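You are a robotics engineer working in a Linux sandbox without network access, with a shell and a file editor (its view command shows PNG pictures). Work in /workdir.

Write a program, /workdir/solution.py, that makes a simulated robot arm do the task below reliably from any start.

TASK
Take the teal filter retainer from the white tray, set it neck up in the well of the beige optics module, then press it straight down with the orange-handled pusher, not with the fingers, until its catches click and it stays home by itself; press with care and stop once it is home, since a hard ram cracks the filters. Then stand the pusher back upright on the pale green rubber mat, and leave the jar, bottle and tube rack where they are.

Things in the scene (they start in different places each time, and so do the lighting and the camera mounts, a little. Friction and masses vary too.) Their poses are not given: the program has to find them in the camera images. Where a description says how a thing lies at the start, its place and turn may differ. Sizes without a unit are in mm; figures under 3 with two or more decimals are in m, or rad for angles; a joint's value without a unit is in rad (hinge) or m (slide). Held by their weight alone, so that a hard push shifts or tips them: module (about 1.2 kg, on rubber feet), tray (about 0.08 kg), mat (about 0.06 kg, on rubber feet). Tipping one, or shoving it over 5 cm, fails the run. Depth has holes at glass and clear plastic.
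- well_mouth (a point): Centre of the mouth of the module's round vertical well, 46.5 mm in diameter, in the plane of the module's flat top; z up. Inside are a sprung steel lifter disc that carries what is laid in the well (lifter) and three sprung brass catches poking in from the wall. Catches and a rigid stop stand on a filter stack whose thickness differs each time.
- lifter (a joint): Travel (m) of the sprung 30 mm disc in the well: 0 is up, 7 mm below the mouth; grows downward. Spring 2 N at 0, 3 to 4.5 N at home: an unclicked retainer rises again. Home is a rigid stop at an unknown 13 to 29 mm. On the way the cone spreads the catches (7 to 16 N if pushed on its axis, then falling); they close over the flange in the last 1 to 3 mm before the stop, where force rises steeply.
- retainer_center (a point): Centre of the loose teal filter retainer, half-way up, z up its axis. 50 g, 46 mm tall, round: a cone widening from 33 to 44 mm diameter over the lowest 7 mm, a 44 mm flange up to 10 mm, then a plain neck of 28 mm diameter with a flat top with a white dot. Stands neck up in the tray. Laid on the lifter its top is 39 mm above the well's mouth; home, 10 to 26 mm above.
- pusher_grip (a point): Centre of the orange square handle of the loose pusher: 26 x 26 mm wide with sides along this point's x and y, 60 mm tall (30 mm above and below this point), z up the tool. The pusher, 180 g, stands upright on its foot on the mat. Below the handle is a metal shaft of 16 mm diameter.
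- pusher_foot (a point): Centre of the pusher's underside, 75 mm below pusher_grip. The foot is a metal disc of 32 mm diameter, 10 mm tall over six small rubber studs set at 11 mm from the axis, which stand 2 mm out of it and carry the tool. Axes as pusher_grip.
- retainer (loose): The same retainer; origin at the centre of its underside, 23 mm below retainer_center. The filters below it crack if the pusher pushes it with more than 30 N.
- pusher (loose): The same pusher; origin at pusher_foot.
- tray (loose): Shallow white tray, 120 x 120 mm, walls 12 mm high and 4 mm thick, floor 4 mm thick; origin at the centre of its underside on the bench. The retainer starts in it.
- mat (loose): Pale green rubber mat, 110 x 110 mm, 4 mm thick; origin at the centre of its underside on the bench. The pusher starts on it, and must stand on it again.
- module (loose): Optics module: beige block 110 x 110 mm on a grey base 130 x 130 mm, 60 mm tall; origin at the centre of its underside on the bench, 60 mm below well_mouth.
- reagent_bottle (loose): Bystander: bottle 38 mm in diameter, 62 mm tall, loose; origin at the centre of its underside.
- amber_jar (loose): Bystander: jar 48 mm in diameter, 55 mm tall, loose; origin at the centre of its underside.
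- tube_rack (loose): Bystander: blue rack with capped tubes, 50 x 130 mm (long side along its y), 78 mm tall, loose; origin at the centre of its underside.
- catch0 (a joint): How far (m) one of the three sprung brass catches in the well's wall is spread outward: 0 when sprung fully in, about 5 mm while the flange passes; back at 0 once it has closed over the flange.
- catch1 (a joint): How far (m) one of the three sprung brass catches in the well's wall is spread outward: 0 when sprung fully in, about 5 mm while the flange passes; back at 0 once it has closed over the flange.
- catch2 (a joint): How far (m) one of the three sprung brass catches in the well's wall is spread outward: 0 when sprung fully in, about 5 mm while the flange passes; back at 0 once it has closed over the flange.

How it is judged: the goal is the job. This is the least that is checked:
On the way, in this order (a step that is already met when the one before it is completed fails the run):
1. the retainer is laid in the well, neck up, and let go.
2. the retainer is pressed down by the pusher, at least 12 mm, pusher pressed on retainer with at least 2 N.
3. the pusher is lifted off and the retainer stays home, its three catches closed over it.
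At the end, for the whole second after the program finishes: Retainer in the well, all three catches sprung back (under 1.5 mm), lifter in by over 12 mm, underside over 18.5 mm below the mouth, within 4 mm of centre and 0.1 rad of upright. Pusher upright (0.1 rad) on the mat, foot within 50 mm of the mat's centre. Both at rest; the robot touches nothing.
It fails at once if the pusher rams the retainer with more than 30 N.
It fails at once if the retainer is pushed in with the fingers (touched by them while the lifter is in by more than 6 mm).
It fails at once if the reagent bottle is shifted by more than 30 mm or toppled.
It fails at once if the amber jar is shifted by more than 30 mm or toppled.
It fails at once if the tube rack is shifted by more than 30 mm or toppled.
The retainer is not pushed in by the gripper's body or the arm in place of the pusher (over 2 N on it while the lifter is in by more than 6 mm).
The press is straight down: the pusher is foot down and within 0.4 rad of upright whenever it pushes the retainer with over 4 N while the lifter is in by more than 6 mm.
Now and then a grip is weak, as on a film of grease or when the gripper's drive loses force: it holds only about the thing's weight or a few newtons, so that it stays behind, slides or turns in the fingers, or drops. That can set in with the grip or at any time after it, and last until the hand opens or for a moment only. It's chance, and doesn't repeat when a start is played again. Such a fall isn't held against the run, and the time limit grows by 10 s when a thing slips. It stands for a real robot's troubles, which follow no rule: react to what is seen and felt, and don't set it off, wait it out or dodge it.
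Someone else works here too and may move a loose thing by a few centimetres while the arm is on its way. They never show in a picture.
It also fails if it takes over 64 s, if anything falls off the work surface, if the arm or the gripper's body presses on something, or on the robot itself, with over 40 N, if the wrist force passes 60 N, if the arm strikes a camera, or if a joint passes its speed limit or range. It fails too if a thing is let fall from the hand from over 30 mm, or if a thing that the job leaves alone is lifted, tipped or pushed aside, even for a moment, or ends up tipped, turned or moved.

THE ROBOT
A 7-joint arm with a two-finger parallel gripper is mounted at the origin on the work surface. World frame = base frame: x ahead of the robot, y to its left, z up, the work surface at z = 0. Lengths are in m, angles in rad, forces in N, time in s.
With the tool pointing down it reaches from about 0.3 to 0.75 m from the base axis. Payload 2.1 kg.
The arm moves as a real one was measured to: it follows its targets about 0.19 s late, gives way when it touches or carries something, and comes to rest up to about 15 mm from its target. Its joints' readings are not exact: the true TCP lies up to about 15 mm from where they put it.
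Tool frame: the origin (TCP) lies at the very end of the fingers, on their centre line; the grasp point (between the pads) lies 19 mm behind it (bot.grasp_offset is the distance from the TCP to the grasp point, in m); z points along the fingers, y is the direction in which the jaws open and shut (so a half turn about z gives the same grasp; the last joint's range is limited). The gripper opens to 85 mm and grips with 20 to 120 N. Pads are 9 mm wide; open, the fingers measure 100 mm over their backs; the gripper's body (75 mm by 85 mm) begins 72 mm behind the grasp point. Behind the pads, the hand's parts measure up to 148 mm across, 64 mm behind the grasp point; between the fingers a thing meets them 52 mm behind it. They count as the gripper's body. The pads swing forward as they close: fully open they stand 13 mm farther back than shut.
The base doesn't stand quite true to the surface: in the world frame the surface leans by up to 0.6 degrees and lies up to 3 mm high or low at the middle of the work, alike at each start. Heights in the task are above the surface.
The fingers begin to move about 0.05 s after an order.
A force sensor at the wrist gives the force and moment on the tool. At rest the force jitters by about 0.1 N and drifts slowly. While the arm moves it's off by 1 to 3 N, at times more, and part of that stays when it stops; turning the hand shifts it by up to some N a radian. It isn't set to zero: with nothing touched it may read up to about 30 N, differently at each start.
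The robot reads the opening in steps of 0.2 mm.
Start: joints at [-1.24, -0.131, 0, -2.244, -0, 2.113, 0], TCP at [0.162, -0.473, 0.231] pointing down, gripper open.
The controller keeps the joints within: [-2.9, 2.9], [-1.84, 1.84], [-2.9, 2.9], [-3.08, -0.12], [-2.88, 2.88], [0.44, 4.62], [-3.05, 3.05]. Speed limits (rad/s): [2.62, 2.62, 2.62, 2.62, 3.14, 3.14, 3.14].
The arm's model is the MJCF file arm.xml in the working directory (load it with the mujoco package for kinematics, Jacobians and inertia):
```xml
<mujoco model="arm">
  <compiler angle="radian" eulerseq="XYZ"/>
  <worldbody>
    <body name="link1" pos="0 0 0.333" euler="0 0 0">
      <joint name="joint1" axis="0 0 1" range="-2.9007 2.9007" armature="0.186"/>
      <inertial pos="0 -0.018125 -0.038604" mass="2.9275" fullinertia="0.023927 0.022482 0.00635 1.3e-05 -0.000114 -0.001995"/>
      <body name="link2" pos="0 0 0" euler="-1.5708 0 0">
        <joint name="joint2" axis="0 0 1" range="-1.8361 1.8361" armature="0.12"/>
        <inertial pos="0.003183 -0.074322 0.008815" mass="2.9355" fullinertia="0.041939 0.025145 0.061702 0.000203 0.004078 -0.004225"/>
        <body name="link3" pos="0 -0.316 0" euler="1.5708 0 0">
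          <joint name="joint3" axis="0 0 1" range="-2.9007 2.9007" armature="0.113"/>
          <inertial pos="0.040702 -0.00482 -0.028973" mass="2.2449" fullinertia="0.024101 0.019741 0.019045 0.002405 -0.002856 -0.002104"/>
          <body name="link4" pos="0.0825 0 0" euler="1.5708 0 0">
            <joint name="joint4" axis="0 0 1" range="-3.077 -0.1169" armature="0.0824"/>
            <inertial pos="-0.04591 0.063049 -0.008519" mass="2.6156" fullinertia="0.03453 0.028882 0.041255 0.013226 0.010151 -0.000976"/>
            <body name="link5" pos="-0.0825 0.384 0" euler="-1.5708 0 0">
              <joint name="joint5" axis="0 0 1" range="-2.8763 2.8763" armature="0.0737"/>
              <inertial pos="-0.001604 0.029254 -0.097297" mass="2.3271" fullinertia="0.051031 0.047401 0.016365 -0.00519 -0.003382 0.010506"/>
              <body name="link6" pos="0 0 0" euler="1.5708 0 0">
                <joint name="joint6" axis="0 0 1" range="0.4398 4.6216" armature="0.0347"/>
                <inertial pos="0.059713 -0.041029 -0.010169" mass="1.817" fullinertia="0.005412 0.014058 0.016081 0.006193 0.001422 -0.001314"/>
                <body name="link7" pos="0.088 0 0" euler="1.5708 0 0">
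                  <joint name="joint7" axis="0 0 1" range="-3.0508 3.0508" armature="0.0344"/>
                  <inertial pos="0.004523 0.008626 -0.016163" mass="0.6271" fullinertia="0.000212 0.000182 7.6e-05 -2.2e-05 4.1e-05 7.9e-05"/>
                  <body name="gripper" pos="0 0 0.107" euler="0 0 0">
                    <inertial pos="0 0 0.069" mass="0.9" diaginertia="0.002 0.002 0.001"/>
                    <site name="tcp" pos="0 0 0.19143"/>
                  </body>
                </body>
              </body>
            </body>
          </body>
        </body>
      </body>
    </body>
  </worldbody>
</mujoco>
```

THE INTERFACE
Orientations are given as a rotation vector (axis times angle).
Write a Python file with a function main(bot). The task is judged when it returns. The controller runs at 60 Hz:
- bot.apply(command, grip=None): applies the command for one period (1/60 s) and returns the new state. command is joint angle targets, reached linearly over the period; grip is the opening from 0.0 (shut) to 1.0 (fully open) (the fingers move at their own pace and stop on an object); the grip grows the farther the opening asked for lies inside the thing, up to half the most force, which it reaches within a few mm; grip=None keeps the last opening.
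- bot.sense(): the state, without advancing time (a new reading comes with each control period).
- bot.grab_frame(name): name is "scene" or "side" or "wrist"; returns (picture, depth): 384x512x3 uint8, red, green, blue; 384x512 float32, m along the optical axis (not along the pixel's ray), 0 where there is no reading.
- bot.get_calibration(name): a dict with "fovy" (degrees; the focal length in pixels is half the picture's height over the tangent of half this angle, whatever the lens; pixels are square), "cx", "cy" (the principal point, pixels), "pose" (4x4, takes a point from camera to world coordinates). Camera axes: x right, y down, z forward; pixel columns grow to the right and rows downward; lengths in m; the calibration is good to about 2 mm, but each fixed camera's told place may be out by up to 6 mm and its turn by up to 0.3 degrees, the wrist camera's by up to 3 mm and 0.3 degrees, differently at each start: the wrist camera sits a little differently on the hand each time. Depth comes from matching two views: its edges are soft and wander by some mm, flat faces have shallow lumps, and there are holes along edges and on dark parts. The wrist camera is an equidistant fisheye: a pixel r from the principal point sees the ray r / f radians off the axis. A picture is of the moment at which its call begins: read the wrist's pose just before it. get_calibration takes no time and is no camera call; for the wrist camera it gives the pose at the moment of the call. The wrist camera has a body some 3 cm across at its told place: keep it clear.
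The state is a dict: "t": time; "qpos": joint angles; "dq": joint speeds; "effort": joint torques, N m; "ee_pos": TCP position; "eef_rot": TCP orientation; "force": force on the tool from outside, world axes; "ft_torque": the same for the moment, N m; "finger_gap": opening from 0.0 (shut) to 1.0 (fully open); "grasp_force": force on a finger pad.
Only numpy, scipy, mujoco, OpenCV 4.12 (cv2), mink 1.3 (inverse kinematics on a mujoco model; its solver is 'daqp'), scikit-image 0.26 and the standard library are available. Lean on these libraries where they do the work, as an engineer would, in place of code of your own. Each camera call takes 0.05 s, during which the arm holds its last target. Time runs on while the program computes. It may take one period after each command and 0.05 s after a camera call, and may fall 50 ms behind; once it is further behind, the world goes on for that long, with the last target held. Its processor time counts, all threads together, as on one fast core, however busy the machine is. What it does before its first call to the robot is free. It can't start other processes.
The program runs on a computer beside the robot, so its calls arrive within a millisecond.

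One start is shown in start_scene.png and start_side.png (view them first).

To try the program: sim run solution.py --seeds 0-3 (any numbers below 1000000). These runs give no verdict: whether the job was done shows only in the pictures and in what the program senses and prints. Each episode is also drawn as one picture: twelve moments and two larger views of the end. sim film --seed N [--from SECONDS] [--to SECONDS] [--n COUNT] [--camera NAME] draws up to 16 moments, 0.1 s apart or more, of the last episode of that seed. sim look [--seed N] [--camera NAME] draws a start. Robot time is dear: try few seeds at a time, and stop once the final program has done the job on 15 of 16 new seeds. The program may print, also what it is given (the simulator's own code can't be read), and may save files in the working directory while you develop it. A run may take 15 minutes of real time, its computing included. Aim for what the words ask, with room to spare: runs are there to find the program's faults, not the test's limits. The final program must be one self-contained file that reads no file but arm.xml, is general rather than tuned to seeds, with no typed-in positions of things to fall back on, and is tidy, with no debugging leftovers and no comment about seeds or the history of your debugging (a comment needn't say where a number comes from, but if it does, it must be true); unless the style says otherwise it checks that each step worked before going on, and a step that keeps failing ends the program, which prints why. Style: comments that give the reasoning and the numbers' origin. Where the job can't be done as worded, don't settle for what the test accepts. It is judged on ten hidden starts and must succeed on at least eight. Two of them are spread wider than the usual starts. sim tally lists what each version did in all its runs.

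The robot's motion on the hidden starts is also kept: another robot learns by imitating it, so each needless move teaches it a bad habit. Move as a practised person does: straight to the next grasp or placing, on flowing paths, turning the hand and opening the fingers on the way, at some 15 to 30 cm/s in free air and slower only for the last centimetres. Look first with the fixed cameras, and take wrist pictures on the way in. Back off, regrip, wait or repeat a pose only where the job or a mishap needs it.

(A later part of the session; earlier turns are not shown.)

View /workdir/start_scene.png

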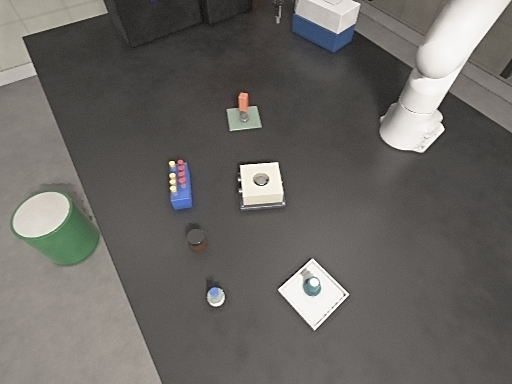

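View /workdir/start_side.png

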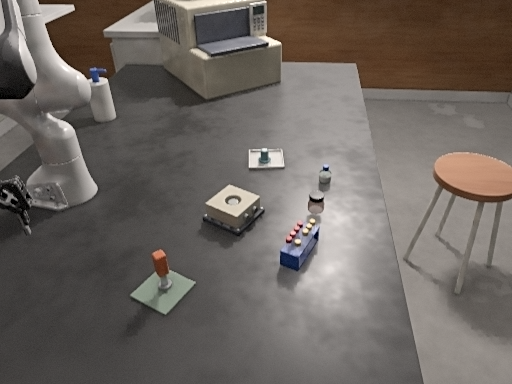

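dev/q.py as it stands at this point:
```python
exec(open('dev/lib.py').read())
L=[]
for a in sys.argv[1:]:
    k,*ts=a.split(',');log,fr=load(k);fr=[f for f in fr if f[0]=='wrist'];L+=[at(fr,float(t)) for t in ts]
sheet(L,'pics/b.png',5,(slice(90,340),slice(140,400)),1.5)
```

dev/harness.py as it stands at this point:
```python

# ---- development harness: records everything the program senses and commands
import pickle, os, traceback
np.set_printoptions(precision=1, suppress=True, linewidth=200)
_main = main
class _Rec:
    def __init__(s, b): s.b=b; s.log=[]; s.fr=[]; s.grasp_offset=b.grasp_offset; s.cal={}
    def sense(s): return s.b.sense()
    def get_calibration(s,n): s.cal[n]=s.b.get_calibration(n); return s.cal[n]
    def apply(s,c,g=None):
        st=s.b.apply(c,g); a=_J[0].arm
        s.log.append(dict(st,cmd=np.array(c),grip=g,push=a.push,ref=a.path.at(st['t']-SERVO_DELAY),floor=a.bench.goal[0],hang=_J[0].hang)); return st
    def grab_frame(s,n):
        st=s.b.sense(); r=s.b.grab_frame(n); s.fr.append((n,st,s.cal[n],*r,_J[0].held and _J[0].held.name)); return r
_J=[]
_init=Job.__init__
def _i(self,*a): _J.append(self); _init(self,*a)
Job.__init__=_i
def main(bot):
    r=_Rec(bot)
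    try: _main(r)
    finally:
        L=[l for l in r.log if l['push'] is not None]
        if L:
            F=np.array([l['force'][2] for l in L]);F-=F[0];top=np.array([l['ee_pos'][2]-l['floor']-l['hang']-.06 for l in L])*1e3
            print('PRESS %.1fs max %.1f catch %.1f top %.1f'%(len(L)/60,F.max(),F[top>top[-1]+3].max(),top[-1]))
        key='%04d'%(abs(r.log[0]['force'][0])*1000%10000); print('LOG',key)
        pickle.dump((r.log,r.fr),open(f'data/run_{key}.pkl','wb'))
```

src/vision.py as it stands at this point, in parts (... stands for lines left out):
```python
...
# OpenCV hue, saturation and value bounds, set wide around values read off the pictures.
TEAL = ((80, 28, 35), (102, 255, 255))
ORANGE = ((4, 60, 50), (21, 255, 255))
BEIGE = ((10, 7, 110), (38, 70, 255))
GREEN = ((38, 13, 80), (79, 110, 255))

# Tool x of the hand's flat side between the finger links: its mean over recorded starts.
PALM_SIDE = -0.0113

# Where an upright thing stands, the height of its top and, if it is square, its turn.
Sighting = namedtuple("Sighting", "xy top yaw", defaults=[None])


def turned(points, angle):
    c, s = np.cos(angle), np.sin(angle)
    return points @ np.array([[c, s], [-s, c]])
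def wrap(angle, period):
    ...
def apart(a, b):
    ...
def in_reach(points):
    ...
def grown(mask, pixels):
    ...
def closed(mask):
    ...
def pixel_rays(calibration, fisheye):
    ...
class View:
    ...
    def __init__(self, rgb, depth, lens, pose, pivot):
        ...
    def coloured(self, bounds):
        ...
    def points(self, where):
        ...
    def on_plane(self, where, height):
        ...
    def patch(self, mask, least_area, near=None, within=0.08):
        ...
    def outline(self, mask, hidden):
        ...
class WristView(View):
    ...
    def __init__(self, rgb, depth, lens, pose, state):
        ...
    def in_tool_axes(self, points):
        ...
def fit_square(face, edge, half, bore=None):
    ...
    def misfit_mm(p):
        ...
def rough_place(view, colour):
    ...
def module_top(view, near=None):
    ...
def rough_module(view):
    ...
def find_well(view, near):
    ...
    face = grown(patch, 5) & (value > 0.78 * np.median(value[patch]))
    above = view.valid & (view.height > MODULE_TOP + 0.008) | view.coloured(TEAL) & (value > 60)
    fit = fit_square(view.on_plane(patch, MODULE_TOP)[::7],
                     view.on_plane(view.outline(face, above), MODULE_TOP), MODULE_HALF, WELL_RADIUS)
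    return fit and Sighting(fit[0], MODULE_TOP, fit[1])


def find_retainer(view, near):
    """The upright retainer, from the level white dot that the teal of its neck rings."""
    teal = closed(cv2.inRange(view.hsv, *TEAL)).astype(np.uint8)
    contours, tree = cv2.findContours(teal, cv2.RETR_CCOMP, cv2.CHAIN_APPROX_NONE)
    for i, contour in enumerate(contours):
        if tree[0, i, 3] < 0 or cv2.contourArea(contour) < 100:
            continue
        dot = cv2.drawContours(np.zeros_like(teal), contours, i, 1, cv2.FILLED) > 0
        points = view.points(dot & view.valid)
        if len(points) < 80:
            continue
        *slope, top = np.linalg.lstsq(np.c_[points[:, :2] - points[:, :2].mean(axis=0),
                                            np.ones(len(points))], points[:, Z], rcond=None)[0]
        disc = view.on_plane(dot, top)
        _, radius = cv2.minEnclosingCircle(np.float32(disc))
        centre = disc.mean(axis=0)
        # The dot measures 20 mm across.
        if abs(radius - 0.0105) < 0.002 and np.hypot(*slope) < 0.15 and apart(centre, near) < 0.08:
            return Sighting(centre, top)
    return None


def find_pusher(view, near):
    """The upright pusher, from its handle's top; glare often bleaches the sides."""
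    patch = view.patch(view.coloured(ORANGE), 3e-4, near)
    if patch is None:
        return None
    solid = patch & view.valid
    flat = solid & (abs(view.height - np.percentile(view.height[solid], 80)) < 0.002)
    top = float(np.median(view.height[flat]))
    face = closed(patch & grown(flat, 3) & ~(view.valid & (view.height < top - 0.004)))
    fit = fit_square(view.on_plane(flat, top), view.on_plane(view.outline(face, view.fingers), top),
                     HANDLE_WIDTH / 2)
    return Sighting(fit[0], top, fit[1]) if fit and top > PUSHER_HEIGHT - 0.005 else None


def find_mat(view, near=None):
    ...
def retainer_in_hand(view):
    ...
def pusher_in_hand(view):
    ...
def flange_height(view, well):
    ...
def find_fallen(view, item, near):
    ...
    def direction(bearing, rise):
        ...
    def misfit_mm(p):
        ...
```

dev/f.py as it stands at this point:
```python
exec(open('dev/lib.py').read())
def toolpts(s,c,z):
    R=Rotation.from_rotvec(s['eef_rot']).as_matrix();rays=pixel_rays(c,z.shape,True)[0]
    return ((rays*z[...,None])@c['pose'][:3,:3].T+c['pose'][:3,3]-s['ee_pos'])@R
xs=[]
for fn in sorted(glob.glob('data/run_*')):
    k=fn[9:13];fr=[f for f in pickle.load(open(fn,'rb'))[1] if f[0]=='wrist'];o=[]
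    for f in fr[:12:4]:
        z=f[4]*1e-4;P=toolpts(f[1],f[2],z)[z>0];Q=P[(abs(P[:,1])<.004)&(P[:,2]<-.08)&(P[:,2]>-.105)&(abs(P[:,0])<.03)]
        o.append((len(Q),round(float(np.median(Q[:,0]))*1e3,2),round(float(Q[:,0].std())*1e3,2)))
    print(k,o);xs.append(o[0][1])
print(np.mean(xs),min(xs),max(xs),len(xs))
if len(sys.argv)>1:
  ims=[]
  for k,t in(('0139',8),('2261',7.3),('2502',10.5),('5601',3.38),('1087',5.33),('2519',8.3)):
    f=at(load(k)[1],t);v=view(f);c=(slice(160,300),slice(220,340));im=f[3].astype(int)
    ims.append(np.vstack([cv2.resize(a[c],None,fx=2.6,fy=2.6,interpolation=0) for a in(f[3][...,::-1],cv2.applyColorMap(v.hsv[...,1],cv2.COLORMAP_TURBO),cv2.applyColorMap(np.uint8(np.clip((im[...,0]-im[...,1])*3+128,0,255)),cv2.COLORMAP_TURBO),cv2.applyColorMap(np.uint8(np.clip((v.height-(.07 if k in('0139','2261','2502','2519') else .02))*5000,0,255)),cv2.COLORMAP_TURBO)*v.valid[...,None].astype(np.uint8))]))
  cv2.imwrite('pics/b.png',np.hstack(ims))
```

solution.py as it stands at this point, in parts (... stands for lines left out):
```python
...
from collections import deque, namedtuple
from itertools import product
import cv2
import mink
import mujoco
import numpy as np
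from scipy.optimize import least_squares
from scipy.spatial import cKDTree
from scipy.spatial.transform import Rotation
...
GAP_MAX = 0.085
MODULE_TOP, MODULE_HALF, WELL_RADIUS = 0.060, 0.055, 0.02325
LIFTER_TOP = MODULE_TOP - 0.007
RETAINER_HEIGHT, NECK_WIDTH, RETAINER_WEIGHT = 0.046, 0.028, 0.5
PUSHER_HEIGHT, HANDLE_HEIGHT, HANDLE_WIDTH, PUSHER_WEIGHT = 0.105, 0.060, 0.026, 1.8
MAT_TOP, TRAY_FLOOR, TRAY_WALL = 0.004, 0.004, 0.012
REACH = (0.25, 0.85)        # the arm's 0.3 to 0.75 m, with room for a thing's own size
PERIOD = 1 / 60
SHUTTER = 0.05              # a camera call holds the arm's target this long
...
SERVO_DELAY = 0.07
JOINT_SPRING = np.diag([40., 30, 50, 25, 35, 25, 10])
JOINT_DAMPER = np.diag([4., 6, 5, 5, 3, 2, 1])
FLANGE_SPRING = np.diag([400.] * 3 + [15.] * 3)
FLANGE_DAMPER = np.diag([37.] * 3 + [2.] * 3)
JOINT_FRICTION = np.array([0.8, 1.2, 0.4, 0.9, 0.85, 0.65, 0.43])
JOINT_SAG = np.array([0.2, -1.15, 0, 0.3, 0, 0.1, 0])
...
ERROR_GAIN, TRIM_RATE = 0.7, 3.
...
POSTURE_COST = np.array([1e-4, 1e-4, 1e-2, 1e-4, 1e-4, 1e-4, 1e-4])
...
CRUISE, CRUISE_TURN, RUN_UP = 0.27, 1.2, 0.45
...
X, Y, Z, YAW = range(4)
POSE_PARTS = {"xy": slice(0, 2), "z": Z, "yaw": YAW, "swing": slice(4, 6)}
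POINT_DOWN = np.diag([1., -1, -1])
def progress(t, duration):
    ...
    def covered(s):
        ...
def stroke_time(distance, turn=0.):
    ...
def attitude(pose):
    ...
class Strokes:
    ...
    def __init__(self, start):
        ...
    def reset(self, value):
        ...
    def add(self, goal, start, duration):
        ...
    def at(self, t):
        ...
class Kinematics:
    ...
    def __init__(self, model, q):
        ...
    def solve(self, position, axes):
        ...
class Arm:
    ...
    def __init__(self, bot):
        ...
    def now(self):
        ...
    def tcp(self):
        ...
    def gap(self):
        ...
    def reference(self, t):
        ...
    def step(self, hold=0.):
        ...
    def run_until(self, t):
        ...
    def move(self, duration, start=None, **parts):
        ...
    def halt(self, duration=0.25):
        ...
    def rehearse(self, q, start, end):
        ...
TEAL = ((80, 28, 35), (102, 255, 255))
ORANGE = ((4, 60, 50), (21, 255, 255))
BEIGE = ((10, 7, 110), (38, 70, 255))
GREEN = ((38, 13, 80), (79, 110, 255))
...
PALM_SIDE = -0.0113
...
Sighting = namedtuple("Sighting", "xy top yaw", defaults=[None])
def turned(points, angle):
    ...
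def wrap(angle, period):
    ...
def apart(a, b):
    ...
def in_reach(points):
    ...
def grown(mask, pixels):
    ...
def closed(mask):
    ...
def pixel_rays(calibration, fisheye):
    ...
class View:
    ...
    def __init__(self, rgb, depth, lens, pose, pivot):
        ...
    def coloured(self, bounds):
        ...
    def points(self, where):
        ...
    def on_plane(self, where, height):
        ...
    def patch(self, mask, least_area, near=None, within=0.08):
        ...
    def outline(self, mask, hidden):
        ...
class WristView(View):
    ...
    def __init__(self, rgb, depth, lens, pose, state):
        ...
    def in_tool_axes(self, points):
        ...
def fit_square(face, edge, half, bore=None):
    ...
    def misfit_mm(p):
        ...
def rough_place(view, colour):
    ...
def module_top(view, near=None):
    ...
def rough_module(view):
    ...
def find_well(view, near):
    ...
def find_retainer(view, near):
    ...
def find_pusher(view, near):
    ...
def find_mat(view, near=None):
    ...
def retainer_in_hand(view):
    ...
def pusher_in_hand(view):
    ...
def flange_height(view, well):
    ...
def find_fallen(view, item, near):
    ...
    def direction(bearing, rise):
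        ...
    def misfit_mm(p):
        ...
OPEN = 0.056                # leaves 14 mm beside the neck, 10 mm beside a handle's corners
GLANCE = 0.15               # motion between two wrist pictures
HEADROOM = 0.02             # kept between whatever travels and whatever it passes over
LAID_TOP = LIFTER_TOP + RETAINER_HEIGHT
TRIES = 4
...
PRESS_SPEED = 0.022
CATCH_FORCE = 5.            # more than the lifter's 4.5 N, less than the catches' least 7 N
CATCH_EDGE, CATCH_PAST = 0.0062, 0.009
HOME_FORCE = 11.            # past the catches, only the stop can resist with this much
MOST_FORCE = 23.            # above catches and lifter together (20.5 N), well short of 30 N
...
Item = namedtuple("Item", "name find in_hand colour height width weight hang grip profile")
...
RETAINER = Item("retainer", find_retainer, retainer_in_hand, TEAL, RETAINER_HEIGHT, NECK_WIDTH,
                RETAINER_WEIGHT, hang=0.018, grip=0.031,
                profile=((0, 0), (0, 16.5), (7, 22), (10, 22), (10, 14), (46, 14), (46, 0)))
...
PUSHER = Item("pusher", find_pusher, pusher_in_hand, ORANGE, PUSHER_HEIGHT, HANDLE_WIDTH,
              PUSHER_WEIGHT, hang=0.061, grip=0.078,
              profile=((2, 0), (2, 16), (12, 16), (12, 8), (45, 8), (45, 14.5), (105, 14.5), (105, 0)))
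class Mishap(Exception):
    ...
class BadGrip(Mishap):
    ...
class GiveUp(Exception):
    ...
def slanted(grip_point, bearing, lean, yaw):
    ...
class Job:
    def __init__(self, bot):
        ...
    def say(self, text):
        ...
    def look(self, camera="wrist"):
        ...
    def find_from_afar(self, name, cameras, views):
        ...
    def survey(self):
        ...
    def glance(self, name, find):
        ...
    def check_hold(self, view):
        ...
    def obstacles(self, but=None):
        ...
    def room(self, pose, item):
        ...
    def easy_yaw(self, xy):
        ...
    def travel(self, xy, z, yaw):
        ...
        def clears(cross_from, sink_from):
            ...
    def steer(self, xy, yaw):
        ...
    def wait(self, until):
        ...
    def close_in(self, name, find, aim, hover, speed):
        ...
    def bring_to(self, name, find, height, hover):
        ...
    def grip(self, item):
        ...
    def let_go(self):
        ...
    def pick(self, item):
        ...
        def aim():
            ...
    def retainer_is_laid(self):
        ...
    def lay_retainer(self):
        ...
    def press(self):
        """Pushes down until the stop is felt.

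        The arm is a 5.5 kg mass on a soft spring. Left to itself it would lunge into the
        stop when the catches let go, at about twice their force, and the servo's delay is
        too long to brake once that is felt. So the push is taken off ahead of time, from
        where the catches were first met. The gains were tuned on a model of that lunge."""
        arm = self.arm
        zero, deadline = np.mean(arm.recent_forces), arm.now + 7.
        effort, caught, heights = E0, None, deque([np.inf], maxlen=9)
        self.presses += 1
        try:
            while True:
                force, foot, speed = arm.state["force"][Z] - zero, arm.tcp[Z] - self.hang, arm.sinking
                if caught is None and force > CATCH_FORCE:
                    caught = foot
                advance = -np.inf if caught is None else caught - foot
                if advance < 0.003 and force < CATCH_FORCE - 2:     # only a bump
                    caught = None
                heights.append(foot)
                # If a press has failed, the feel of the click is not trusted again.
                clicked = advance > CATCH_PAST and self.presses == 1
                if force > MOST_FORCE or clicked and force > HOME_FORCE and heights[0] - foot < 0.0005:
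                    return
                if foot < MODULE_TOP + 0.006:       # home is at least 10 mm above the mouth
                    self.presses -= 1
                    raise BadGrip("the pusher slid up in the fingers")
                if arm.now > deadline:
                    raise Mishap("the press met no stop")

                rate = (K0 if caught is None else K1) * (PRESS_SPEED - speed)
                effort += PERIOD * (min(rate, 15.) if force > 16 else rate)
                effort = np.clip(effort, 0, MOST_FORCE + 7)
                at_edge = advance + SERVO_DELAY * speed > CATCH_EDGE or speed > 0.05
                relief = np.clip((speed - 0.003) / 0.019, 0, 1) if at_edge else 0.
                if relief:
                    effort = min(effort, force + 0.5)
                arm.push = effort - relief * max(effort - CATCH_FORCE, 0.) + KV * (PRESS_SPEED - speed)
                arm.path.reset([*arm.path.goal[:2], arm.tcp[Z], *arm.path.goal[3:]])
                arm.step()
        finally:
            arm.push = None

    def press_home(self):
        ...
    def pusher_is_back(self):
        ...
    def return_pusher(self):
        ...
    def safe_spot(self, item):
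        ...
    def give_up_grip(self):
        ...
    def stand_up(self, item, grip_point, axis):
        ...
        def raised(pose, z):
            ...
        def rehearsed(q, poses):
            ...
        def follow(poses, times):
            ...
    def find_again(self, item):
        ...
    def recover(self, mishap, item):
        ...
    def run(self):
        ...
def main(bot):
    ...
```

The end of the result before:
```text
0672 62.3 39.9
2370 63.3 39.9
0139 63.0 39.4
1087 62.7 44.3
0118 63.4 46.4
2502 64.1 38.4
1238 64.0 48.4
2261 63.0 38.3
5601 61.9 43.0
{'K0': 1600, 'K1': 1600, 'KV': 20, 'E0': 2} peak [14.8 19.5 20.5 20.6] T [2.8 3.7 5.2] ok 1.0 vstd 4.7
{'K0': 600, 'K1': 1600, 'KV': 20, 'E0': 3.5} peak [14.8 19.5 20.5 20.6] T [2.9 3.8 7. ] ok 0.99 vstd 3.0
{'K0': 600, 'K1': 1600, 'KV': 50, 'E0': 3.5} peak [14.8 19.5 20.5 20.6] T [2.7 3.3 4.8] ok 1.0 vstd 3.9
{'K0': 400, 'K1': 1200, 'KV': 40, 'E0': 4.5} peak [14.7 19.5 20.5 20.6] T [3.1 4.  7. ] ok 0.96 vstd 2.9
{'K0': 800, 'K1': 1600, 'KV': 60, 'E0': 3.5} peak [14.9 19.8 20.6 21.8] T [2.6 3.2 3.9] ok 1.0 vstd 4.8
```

```bash
cd /workdir; python - <<'E'
s=open('src/job.py').read()
s=s.replace("(K0 if caught is None else K1)","(600 if caught is None else 1600)").replace("KV *","45 *").replace("heights = E0,","heights = 3.5,").replace("arm.now + 7.","arm.now + 10.")
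open('src/job.py','w').write(s)
s=open('dev/harness.py').read()
s=s.replace("    def sense(s): return s.b.sense()\n","""    def sense(s): return s.fake(s.b.sense())
    mode=None; t0=None; k=0
    def fake(s,st):
        if s.mode=='loose': st=dict(st,finger_gap=.025/.085,grasp_force=60.)
        return st
    def inject(s,g):
        j=_J[0]
        if not hasattr(j,'held') or s.k>=len(FAULTS): return g
        kind,name,arg=FAULTS[s.k];a=j.arm
        if s.mode is None:
            on=j.held and j.held.name==name
            if kind=='press': on=on and a.push is not None
            if kind.endswith('2'): on=on and j.presses>0 and a.push is None
            if not on: s.t0=None; return g
            if s.t0 is None: s.t0=a.now
            if a.now-s.t0<arg: return g
            s.mode='drop' if kind.startswith('drop') else 'loose'; s.t0=a.now; s.z0=a.tcp[2]; s.w=j.held; print('%5.1f INJECT'%a.now,kind,name)
        if s.mode=='drop' and a.now-s.t0>.2 or s.mode=='loose' and (g>.5 or a.tcp[2]-s.z0>s.w.height-s.w.hang+.002):
            s.mode=None; s.t0=None; s.k+=1; return g
        return (s.w.width+(.004 if s.mode=='drop' else .0005))/.085
""").replace("st=s.b.apply(c,g);","g=s.inject(g); st=s.fake(s.b.apply(c,g));")
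open('dev/harness.py','w').write(s)
E
cat > build.sh <<'E'
cat src/head.py src/arm.py src/vision.py src/job.py > solution.py; (cat solution.py; echo "FAULTS=${1:-[]}"; cat dev/harness.py) > dev/run.py
E
sh build.sh "[('stay','retainer',0),('stay','pusher',0),('press','pusher',.5),('stay2','pusher',0.05)]"; sim run dev/run.py --seeds 10-11
sh build.sh "[('drop','retainer',.9)]"; sim run dev/run.py --seeds 12-13
sh build.sh "[('drop','pusher',.9)]"; sim run dev/run.py --seeds 14-15
```

```text
seed 10: ran (44.64 s, 0.49 s of it while the program computed)
  peaks (forces smoothed over 0.04 s; joint_speed as a share of its limit): {'wrist_N': 21.55, 'joint_speed': 0.42}
  printed:
      3.3 INJECT stay retainer
      3.6 s  the retainer stayed behind
      8.9 s  the retainer is laid in the well
     11.4 INJECT stay pusher
     11.7 s  the pusher stayed behind
     15.4 INJECT press pusher
     16.4 s  the pusher slid up in the fingers
     19.4 s  standing the pusher up
     35.4 INJECT stay2 pusher
     35.7 s  the pusher stayed behind
     40.3 s  the retainer stays home
     43.2 s  the pusher stands on the mat
    PRESS 5.3s max 23.0 catch 9.7 top 16.5
    LOG 1552
seed 11: ran (56.46 s, 0.71 s of it while the program computed)
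  peaks (forces smoothed over 0.04 s; joint_speed as a share of its limit): {'wrist_N': 21.54, 'joint_speed': 0.33}
  printed:
      4.9 INJECT stay retainer
      5.2 s  the retainer stayed behind
     11.6 s  the retainer is laid in the well
     14.3 INJECT stay pusher
     14.6 s  the pusher stayed behind
     18.5 INJECT press pusher
     19.7 s  the pusher slid up in the fingers
     22.7 s  standing the pusher up
     39.6 INJECT stay2 pusher
     39.9 s  the retainer stays home
     40.0 s  the pusher no longer hangs upright in the fingers
     45.2 s  the pusher no longer hangs upright in the fingers
     47.2 s  standing the pusher up
     51.1 s  the pusher no longer hangs upright in the fingers
     54.8 s  stopping: 4 tries failed; the last time the pusher no longer hangs upright in the fingers
    PRESS 4.1s max 18.3 catch 15.2 top 22.8
    LOG 3676
seed 10 drawn, picture: /workdir/pics/film_25_10.png
seed 11 drawn, picture: /workdir/pics/film_25_11.png
2 run
seed 12: ran (35.58 s, 0.42 s of it while the program computed)
  peaks (forces smoothed over 0.04 s; joint_speed as a share of its limit): {'wrist_N': 10.87, 'joint_speed': 0.4}
  printed:
      3.6 INJECT drop retainer
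      3.8 s  the retainer slid 39 mm in the fingers
      3.9 s  the retainer slipped from the pads
      5.2 s  standing the retainer up
     24.4 s  the retainer is laid in the well
     31.4 s  the retainer stays home
     34.2 s  the pusher stands on the mat
    PRESS 1.5s max 11.7 catch 9.7 top 24.2
    LOG 1967
seed 13: ran (7.45 s, 0.17 s of it while the program computed)
  peaks (forces smoothed over 0.04 s; joint_speed as a share of its limit): {'wrist_N': 4.56, 'joint_speed': 0.24}; upsets: ['module was moved 32 mm at 4.0 s']
  printed:
      4.2 INJECT drop retainer
      4.4 s  the retainer slid 38 mm in the fingers
      4.5 s  the retainer slipped from the pads
      5.9 s  standing the retainer up
      5.9 s  stopping: the retainer has fallen where the hand cannot stand it up
    LOG 1261
seed 12 drawn, picture: /workdir/pics/film_27_12.png
seed 13 drawn, picture: /workdir/pics/film_27_13.png
2 run
seed 14: ran (12.57 s)
  peaks (forces smoothed over 0.04 s; joint_speed as a share of its limit): {'wrist_N': 6.33, 'joint_speed': 0.27}
  printed:
      4.5 s  the retainer no longer hangs upright in the fingers
      6.7 s  the retainer no longer hangs upright in the fingers
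      8.8 s  the retainer no longer hangs upright in the fingers
     11.0 s  stopping: 4 tries failed; the last time the retainer no longer hangs upright in the fingers
    LOG 2952
seed 15: ran (28.07 s, 0.22 s of it while the program computed)
  peaks (forces smoothed over 0.04 s; joint_speed as a share of its limit): {'wrist_N': 5.11, 'joint_speed': 0.42}
  printed:
      6.1 s  the retainer no longer hangs upright in the fingers
     10.7 s  the retainer no longer hangs upright in the fingers
     15.1 s  the retainer no longer hangs upright in the fingers
     20.4 s  the retainer is laid in the well
     24.6 INJECT drop pusher
     24.9 s  the pusher slipped from the pads
     26.5 s  standing the pusher up
     26.5 s  stopping: the pusher has fallen where the hand cannot stand it up
    LOG 1064
seed 14 drawn, picture: /workdir/pics/film_29_14.png
seed 15 drawn, picture: /workdir/pics/film_29_15.png
2 run
```

```bash
cd /workdir; python dev/q.py 2952,3.9,4.3,4.5,6.5,8.7 1064,5.7,5.9,6.1,10.7,26.4 1261,4.2,4.4,4.6,5.0,5.8 1552,16.4,16.8,17.2,18,19.3 3676,19.7,20.1,21,39.9,45.1
```

View /workdir/pics/b.png

View /workdir/pics/film_27_12.png

View /workdir/pics/film_25_11.png

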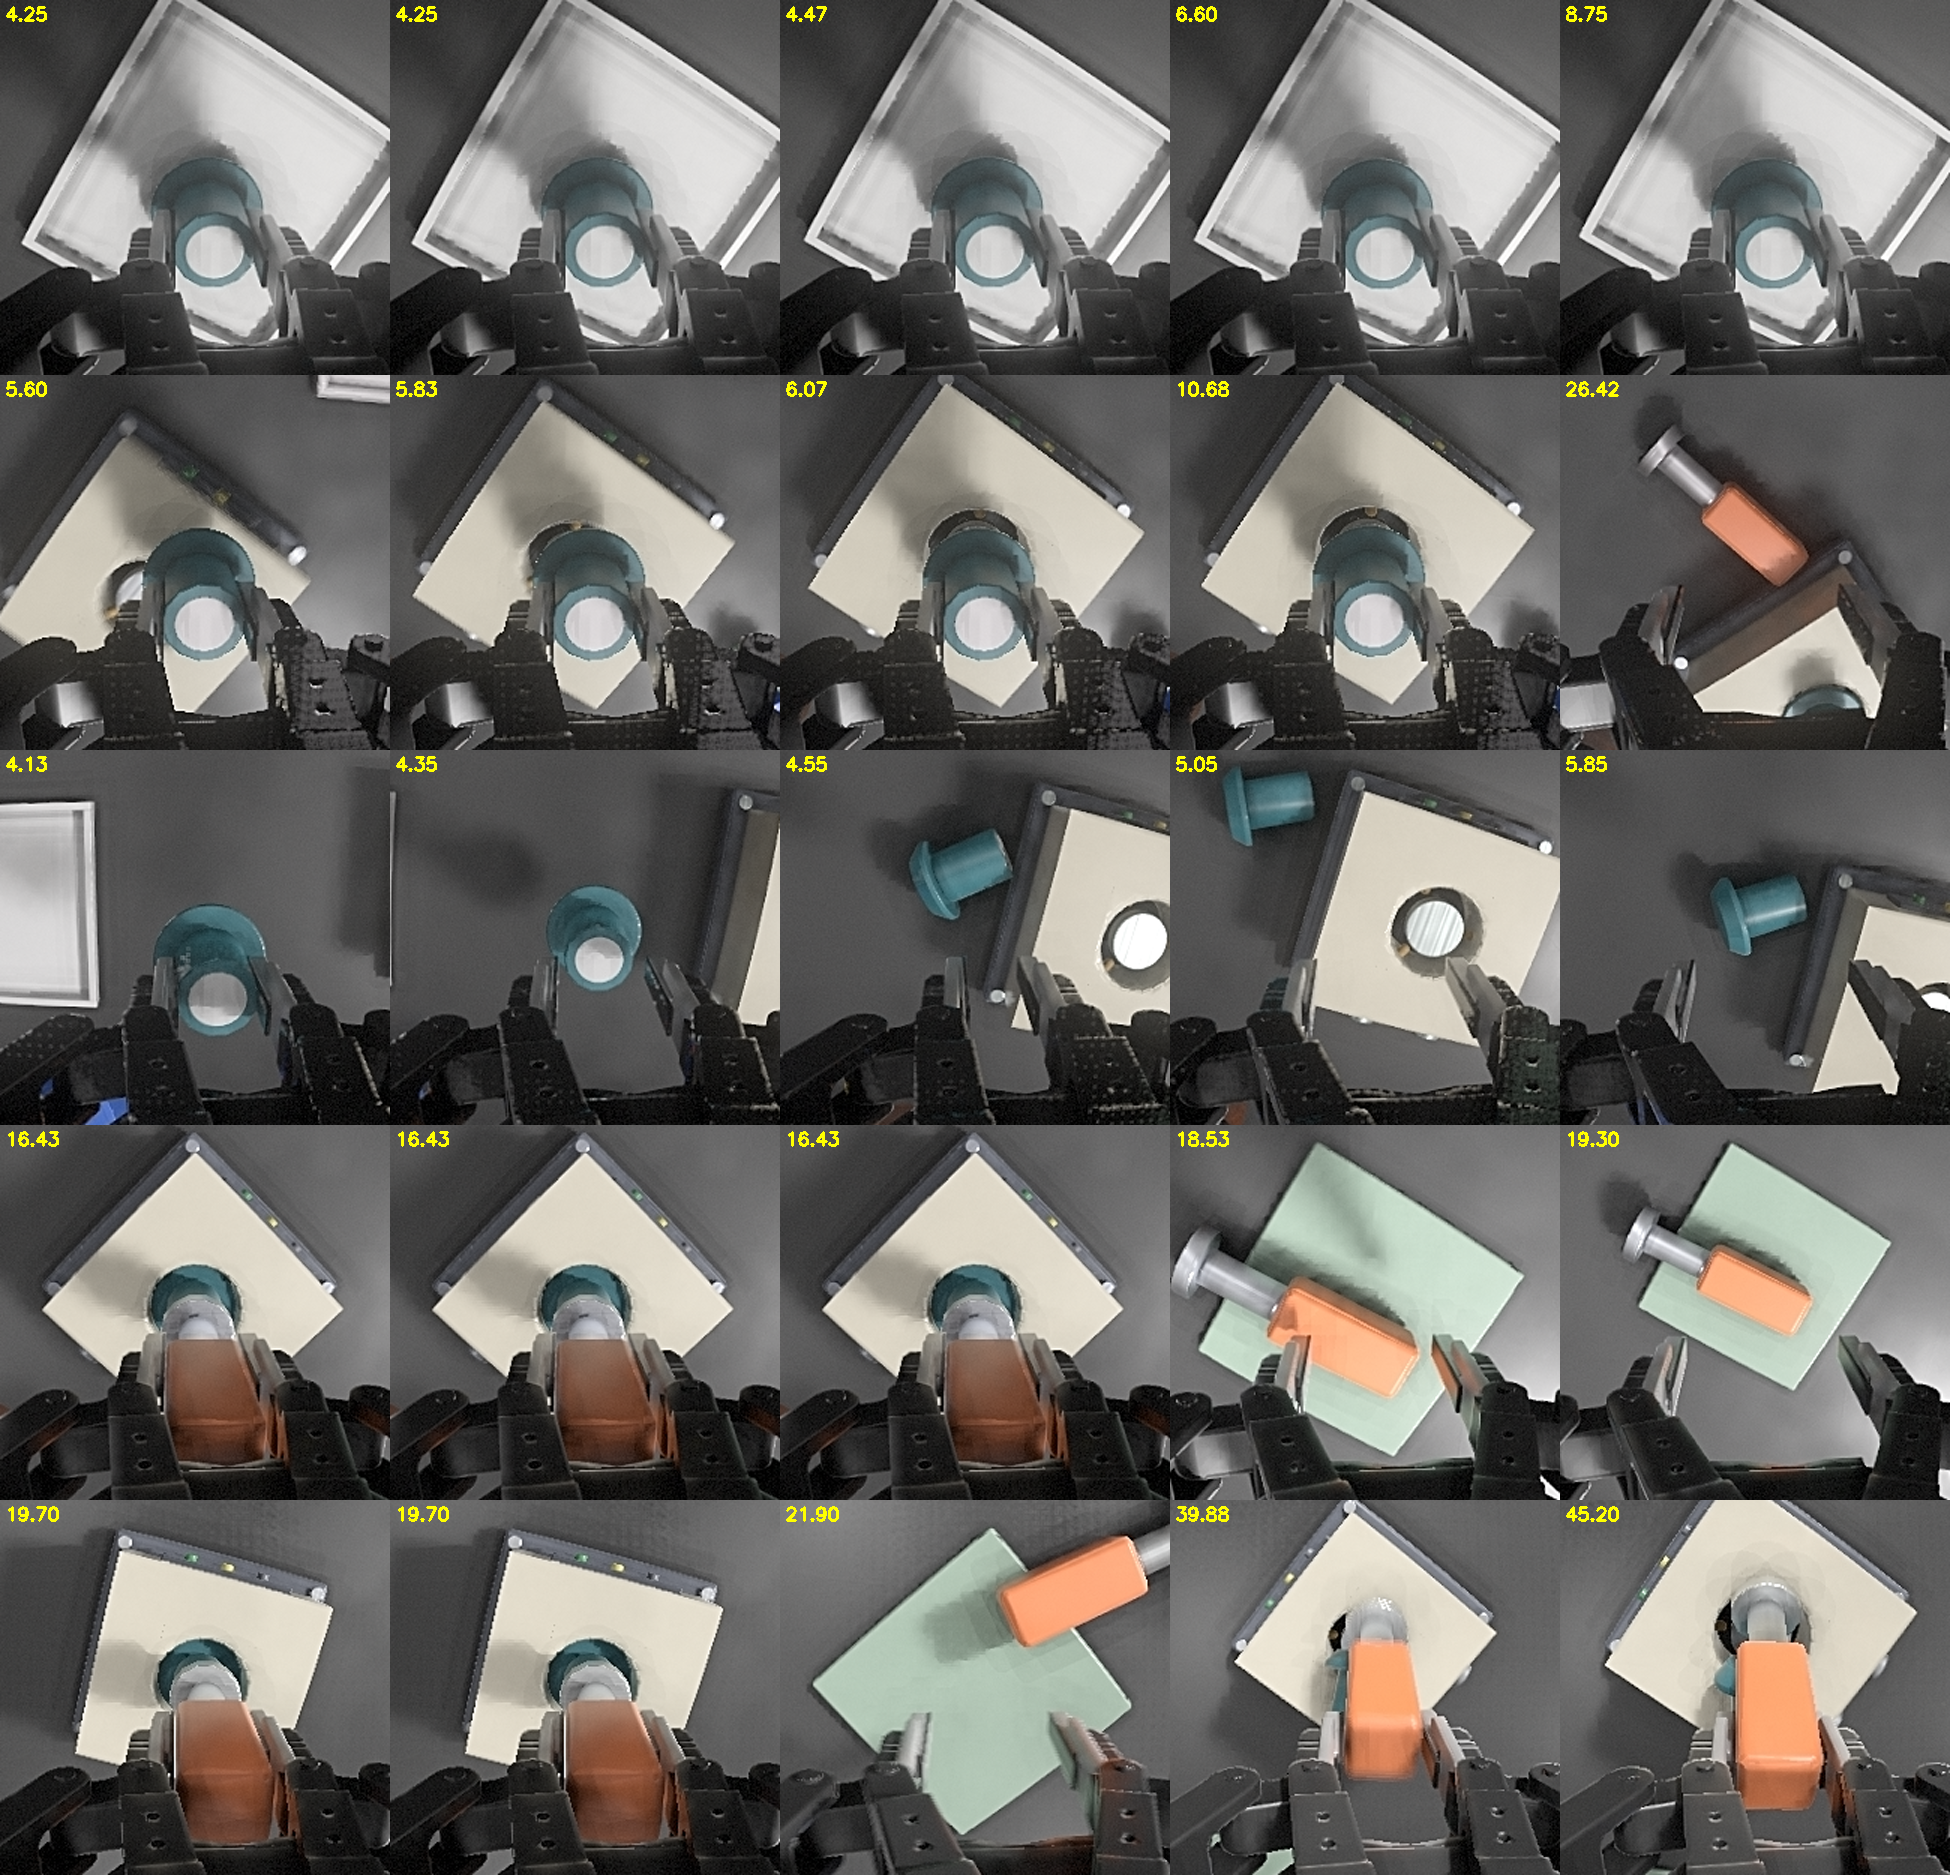

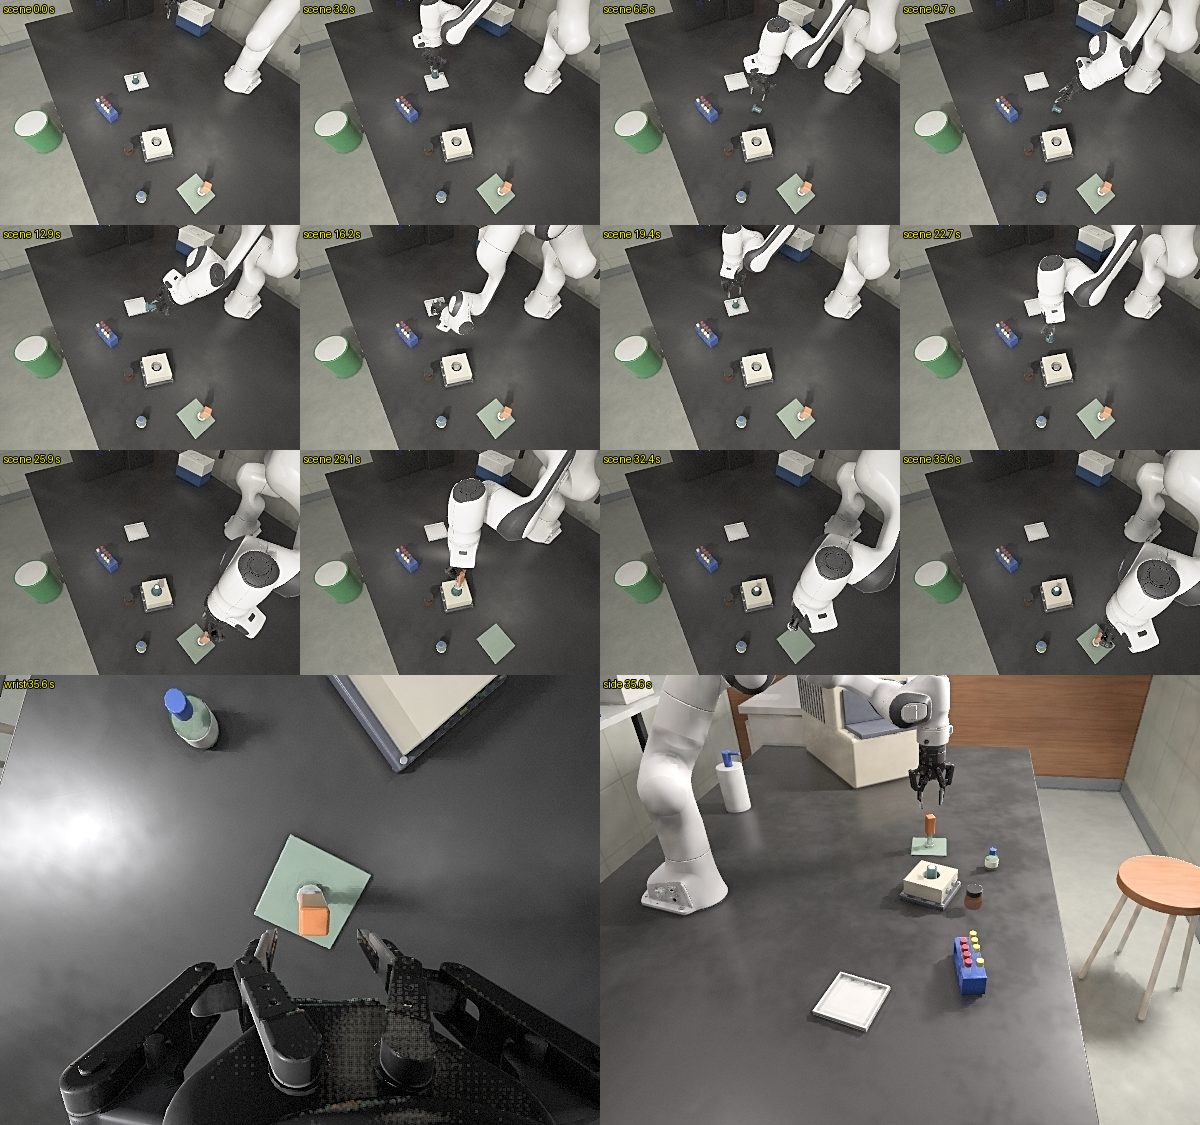

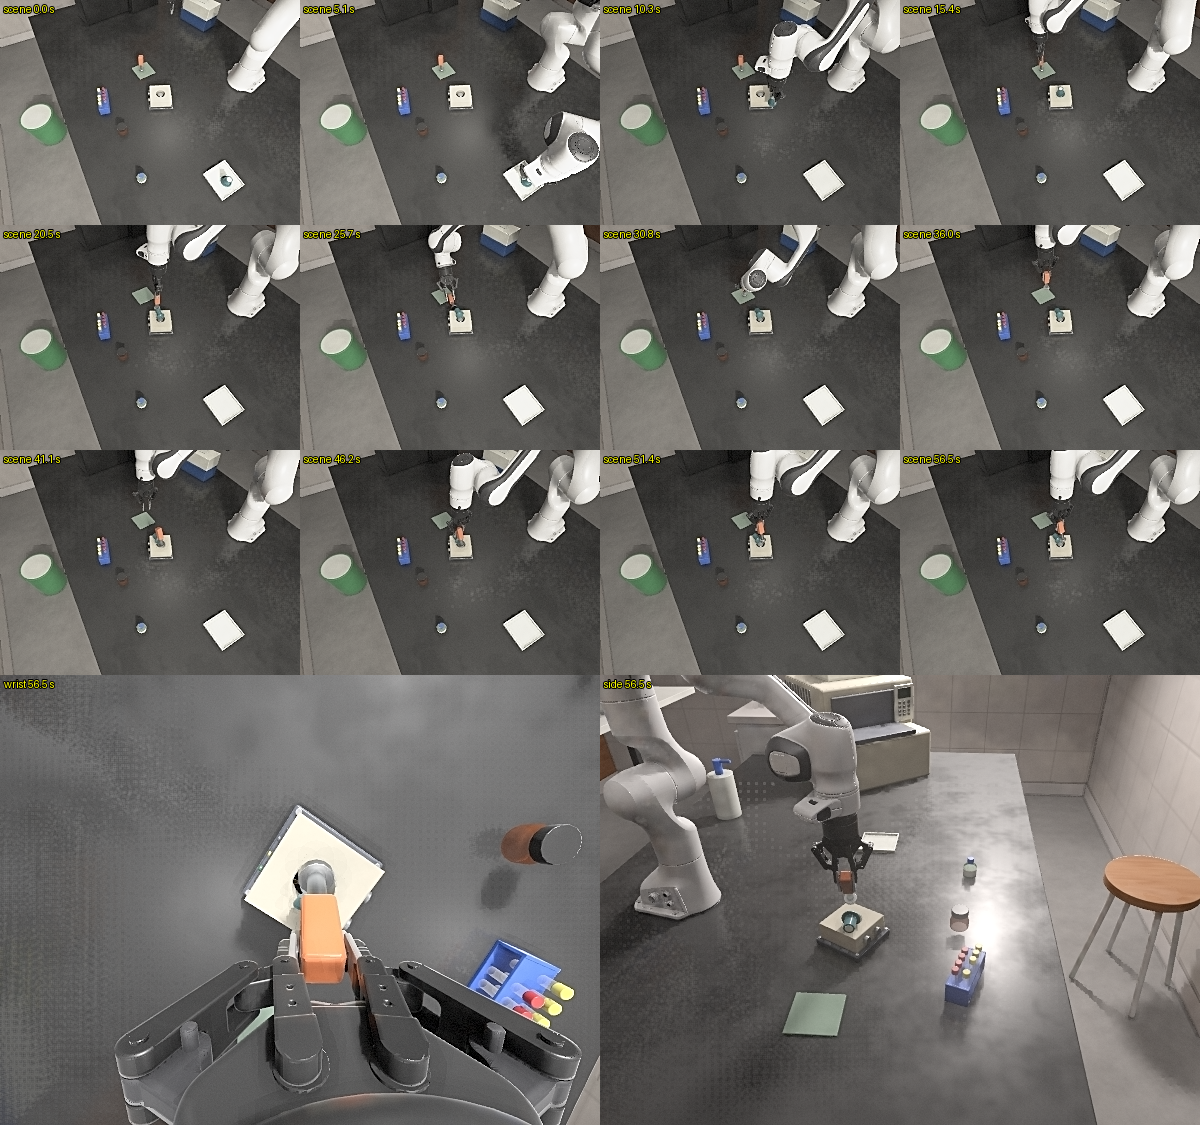

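```bash
cd /workdir; python - <<'E'
s=open('src/vision.py').read()
a=s.index('def find_retainer');b=s.index('def find_pusher')
s=s[:a]+'''def find_retainer(view, near):
    """The upright retainer, from the level white dot inside the teal ring of its top.
    A pad may hide or bleach part of the ring, so the ring is closed by its convex hull."""
    teal = cv2.inRange(view.hsv, *TEAL) > 0
    patch = view.patch(grown(teal & ~view.fingers & view.valid, 2), 3e-4, near)
    if patch is None:
        return None
    top = np.percentile(view.height[patch & teal & view.valid], 85)
    ring = view.patch(closed(patch & teal & (~view.valid | (abs(view.height - top) < 0.006))), 1e-4, near)
    if ring is None:
        return None
    hull = cv2.convexHull(cv2.findNonZero(ring.astype(np.uint8)))
    inside = (cv2.fillConvexPoly(np.zeros(ring.shape, np.uint8), hull, 1) > 0) & ~teal
    dot = grown(~grown(~inside, 3), 4) & inside
    points = view.points(dot & view.valid & (abs(view.height - top) < 0.008))
    if len(points) < 80:
        return None
    centre = points[:, :2].mean(axis=0)
    *slope, top = np.linalg.lstsq(np.c_[points[:, :2] - centre, np.ones(len(points))],
                                  points[:, Z], rcond=None)[0]
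    edge = view.on_plane(dot & grown(ring, 1), top)
    if len(edge) < 20 or np.hypot(*slope) > 0.15:
        return None
    fit = least_squares(lambda p: 1e3 * (apart(edge, p) - p[2]), [*centre, DOT_RADIUS],
                        loss="cauchy", f_scale=0.5, max_nfev=15, ftol=1e-3)
    good = abs(fit.x[2] - DOT_RADIUS) < 0.002 and np.median(abs(fit.fun)) < 0.8
    return Sighting(fit.x[:2], top) if good else None


'''+s[b:]
s=s.replace("PALM_SIDE = -0.0113\n","PALM_SIDE = -0.0113\nDOT_RADIUS = 0.010          # the white dot, as measured in wrist pictures\n")
open('src/vision.py','w').write(s)
E
cat > dev/rt.py <<'E'
exec(open('dev/lib.py').read())
for fn in sorted(glob.glob('data/run_*')):
    k=fn[9:13];log,fr=load(k);r=rough_place(view(fr[0]),TEAL);H=[];miss=[];A=[];T=0;P=[];pm=[]
    for f in fr:
        if f[0]!='wrist': continue
        v=view(f);t0=time.process_time()
        if f[5]=='retainer':
            h=retainer_in_hand(v);H.append(h) if h is not None else miss.append(round(f[1]['t'],1))
        elif f[5]=='pusher':
            h=pusher_in_hand(v);P.append(h) if h is not None else pm.append(round(f[1]['t'],1))
        elif not H and apart(v.pivot,r.xy)<.1: A.append(S(find_retainer(v,r.xy)))
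        T=max(T,time.process_time()-t0)
    H=np.array(H)*1e3;print(k,len(H),np.median(H,0).round(1),np.median(abs(H-np.median(H,0)),0).round(2),'miss',miss,'pm',len(P),pm,*A[:6],round(T*1e3))
E
OMP_NUM_THREADS=1 python dev/rt.py; python dev/f.py | tail -1
```

```text
0118 9 [  1.3   0.7 -28.3] [0.05 0.02 0.03] miss [] pm 18 [] (599.9 377.2 t50.6 y0) (600.2 376.9 t50.6 y0) (600.0 376.5 t50.5 y0) (600.0 376.7 t50.7 y0) 12
0139 11 [  0.7  -0.8 -27.5] [0.04 0.04 0.02] miss [] pm 18 [] (581.1 -228.7 t50.5 y0) (582.6 -229.2 t50.5 y0) (583.0 -228.9 t50.3 y0) 10
0672 10 [ -0.5   1.5 -27.8] [0.13 0.03 0.01] miss [] pm 18 [] (602.6 -273.4 t50.1 y0) (603.2 -273.5 t50.6 y0) (604.3 -273.1 t50.6 y0) (605.2 -272.7 t50.6 y0) (605.9 -272.2 t50.6 y0) 10
1064 37 [  0.1   2.1 -27.3] [0.17 0.05 0.15] miss [] pm 5 [24.7, 24.9] (524.1 218.6 t50.5 y0) (524.8 219.8 t50.6 y0) (524.7 218.0 t50.7 y0) (524.2 218.6 t50.6 y0) 9
1087 7 [  1.1  -1.  -28.3] [0.05 0.02 0.03] miss [] pm 20 [] (521.0 234.1 t50.2 y0) (521.6 234.5 t50.2 y0) (521.7 234.7 t50.1 y0) (521.8 235.0 t50.1 y0) 9
1238 10 [  1.2   0.3 -28.2] [0.05 0.02 0.02] miss [] pm 18 [] (537.1 -179.1 t50.9 y0) (537.9 -178.6 t50.9 y0) (538.3 -178.3 t51.0 y0) 9
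1261 6 [  0.2  -1.8 -28. ] [0.06 0.04 0.02] miss [4.5] pm 0 [] - (594.7 -255.1 t50.5 y0) (594.7 -255.0 t50.5 y0) (595.0 -254.8 t50.5 y0) 7
1552 10 [  2.1   1.5 -29.5] [0.08 0.02 0.04] miss [] pm 30 [] (585.7 -162.1 t50.7 y0) (586.5 -162.2 t50.7 y0) (586.7 -161.6 t50.8 y0) 8
1967 19 [  0.6  -0.2 -29. ] [0.08 0.03 0.05] miss [3.9] pm 16 [] (515.7 -318.2 t50.9 y0) (516.1 -318.1 t51.0 y0) (516.8 -317.8 t51.0 y0) 9
2261 9 [ -0.3  -0.3 -27.6] [0.04 0.03 0.01] miss [] pm 16 [] (615.9 -236.6 t50.3 y0) (616.7 -236.3 t50.6 y0) (617.2 -236.2 t50.4 y0) 8
2370 8 [  0.6  -1.6 -28.1] [0.08 0.07 0.01] miss [] pm 18 [] (604.6 187.3 t50.4 y0) (605.0 187.2 t50.3 y0) (604.8 186.4 t50.4 y0) (604.8 186.8 t50.5 y0) 8
2502 11 [  0.7  -1.3 -23.6] [0.06 0.02 0.05] miss [] pm 13 [] (531.6 346.0 t50.6 y0) (531.7 345.9 t50.6 y0) (531.9 346.4 t50.6 y0) 9
2519 8 [ -0.2  -1.5 -27.9] [0.07 0.01 0.02] miss [] pm 26 [] (533.6 -266.0 t50.5 y0) (534.4 -265.7 t50.7 y0) (535.0 -265.4 t50.7 y0) (535.5 -265.1 t50.7 y0) 8
2952 11 [  0.8  -1.3 -27.6] [0.25 0.03 0.04] miss [] pm 0 [] (588.5 176.8 t50.4 y0) (588.9 176.8 t50.5 y0) (588.9 177.3 t50.5 y0) 8
3676 15 [  2.6  -1.2 -29.5] [0.14 0.03 0.04] miss [] pm 18 [39.9, 40.0, 40.0, 45.0, 45.2, 45.3, 50.9, 51.1, 51.1, 54.5, 54.8] (462.9 387.7 t50.5 y0) (463.3 387.9 t50.4 y0) (463.1 387.5 t50.5 y0) (463.0 387.2 t50.4 y0) 9
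5601 10 [  1.4  -0.5 -28.4] [0.11 0.05 0.02] miss [] pm 16 [] (492.2 -227.6 t50.4 y0) (493.1 -227.3 t50.5 y0) 8
Traceback (most recent call last):
  File "/workdir/dev/f.py", line 9, in <module>
    z=f[4]*1e-4;P=toolpts(f[1],f[2],z)[z>0];Q=P[(abs(P[:,1])<.004)&(P[:,2]<-.08)&(P[:,2]>-.105)&(abs(P[:,0])<.03)]
                  ~~~~~~~^^^^^^^^^^^^^
  File "/workdir/dev/f.py", line 3, in toolpts
    R=Rotation.from_rotvec(s['eef_rot']).as_matrix();rays=pixel_rays(c,z.shape,True)[0]
                                                          ~~~~~~~~~~^^^^^^^^^^^^^^^^
TypeError: pixel_rays() takes 2 positional arguments but 3 were given
```

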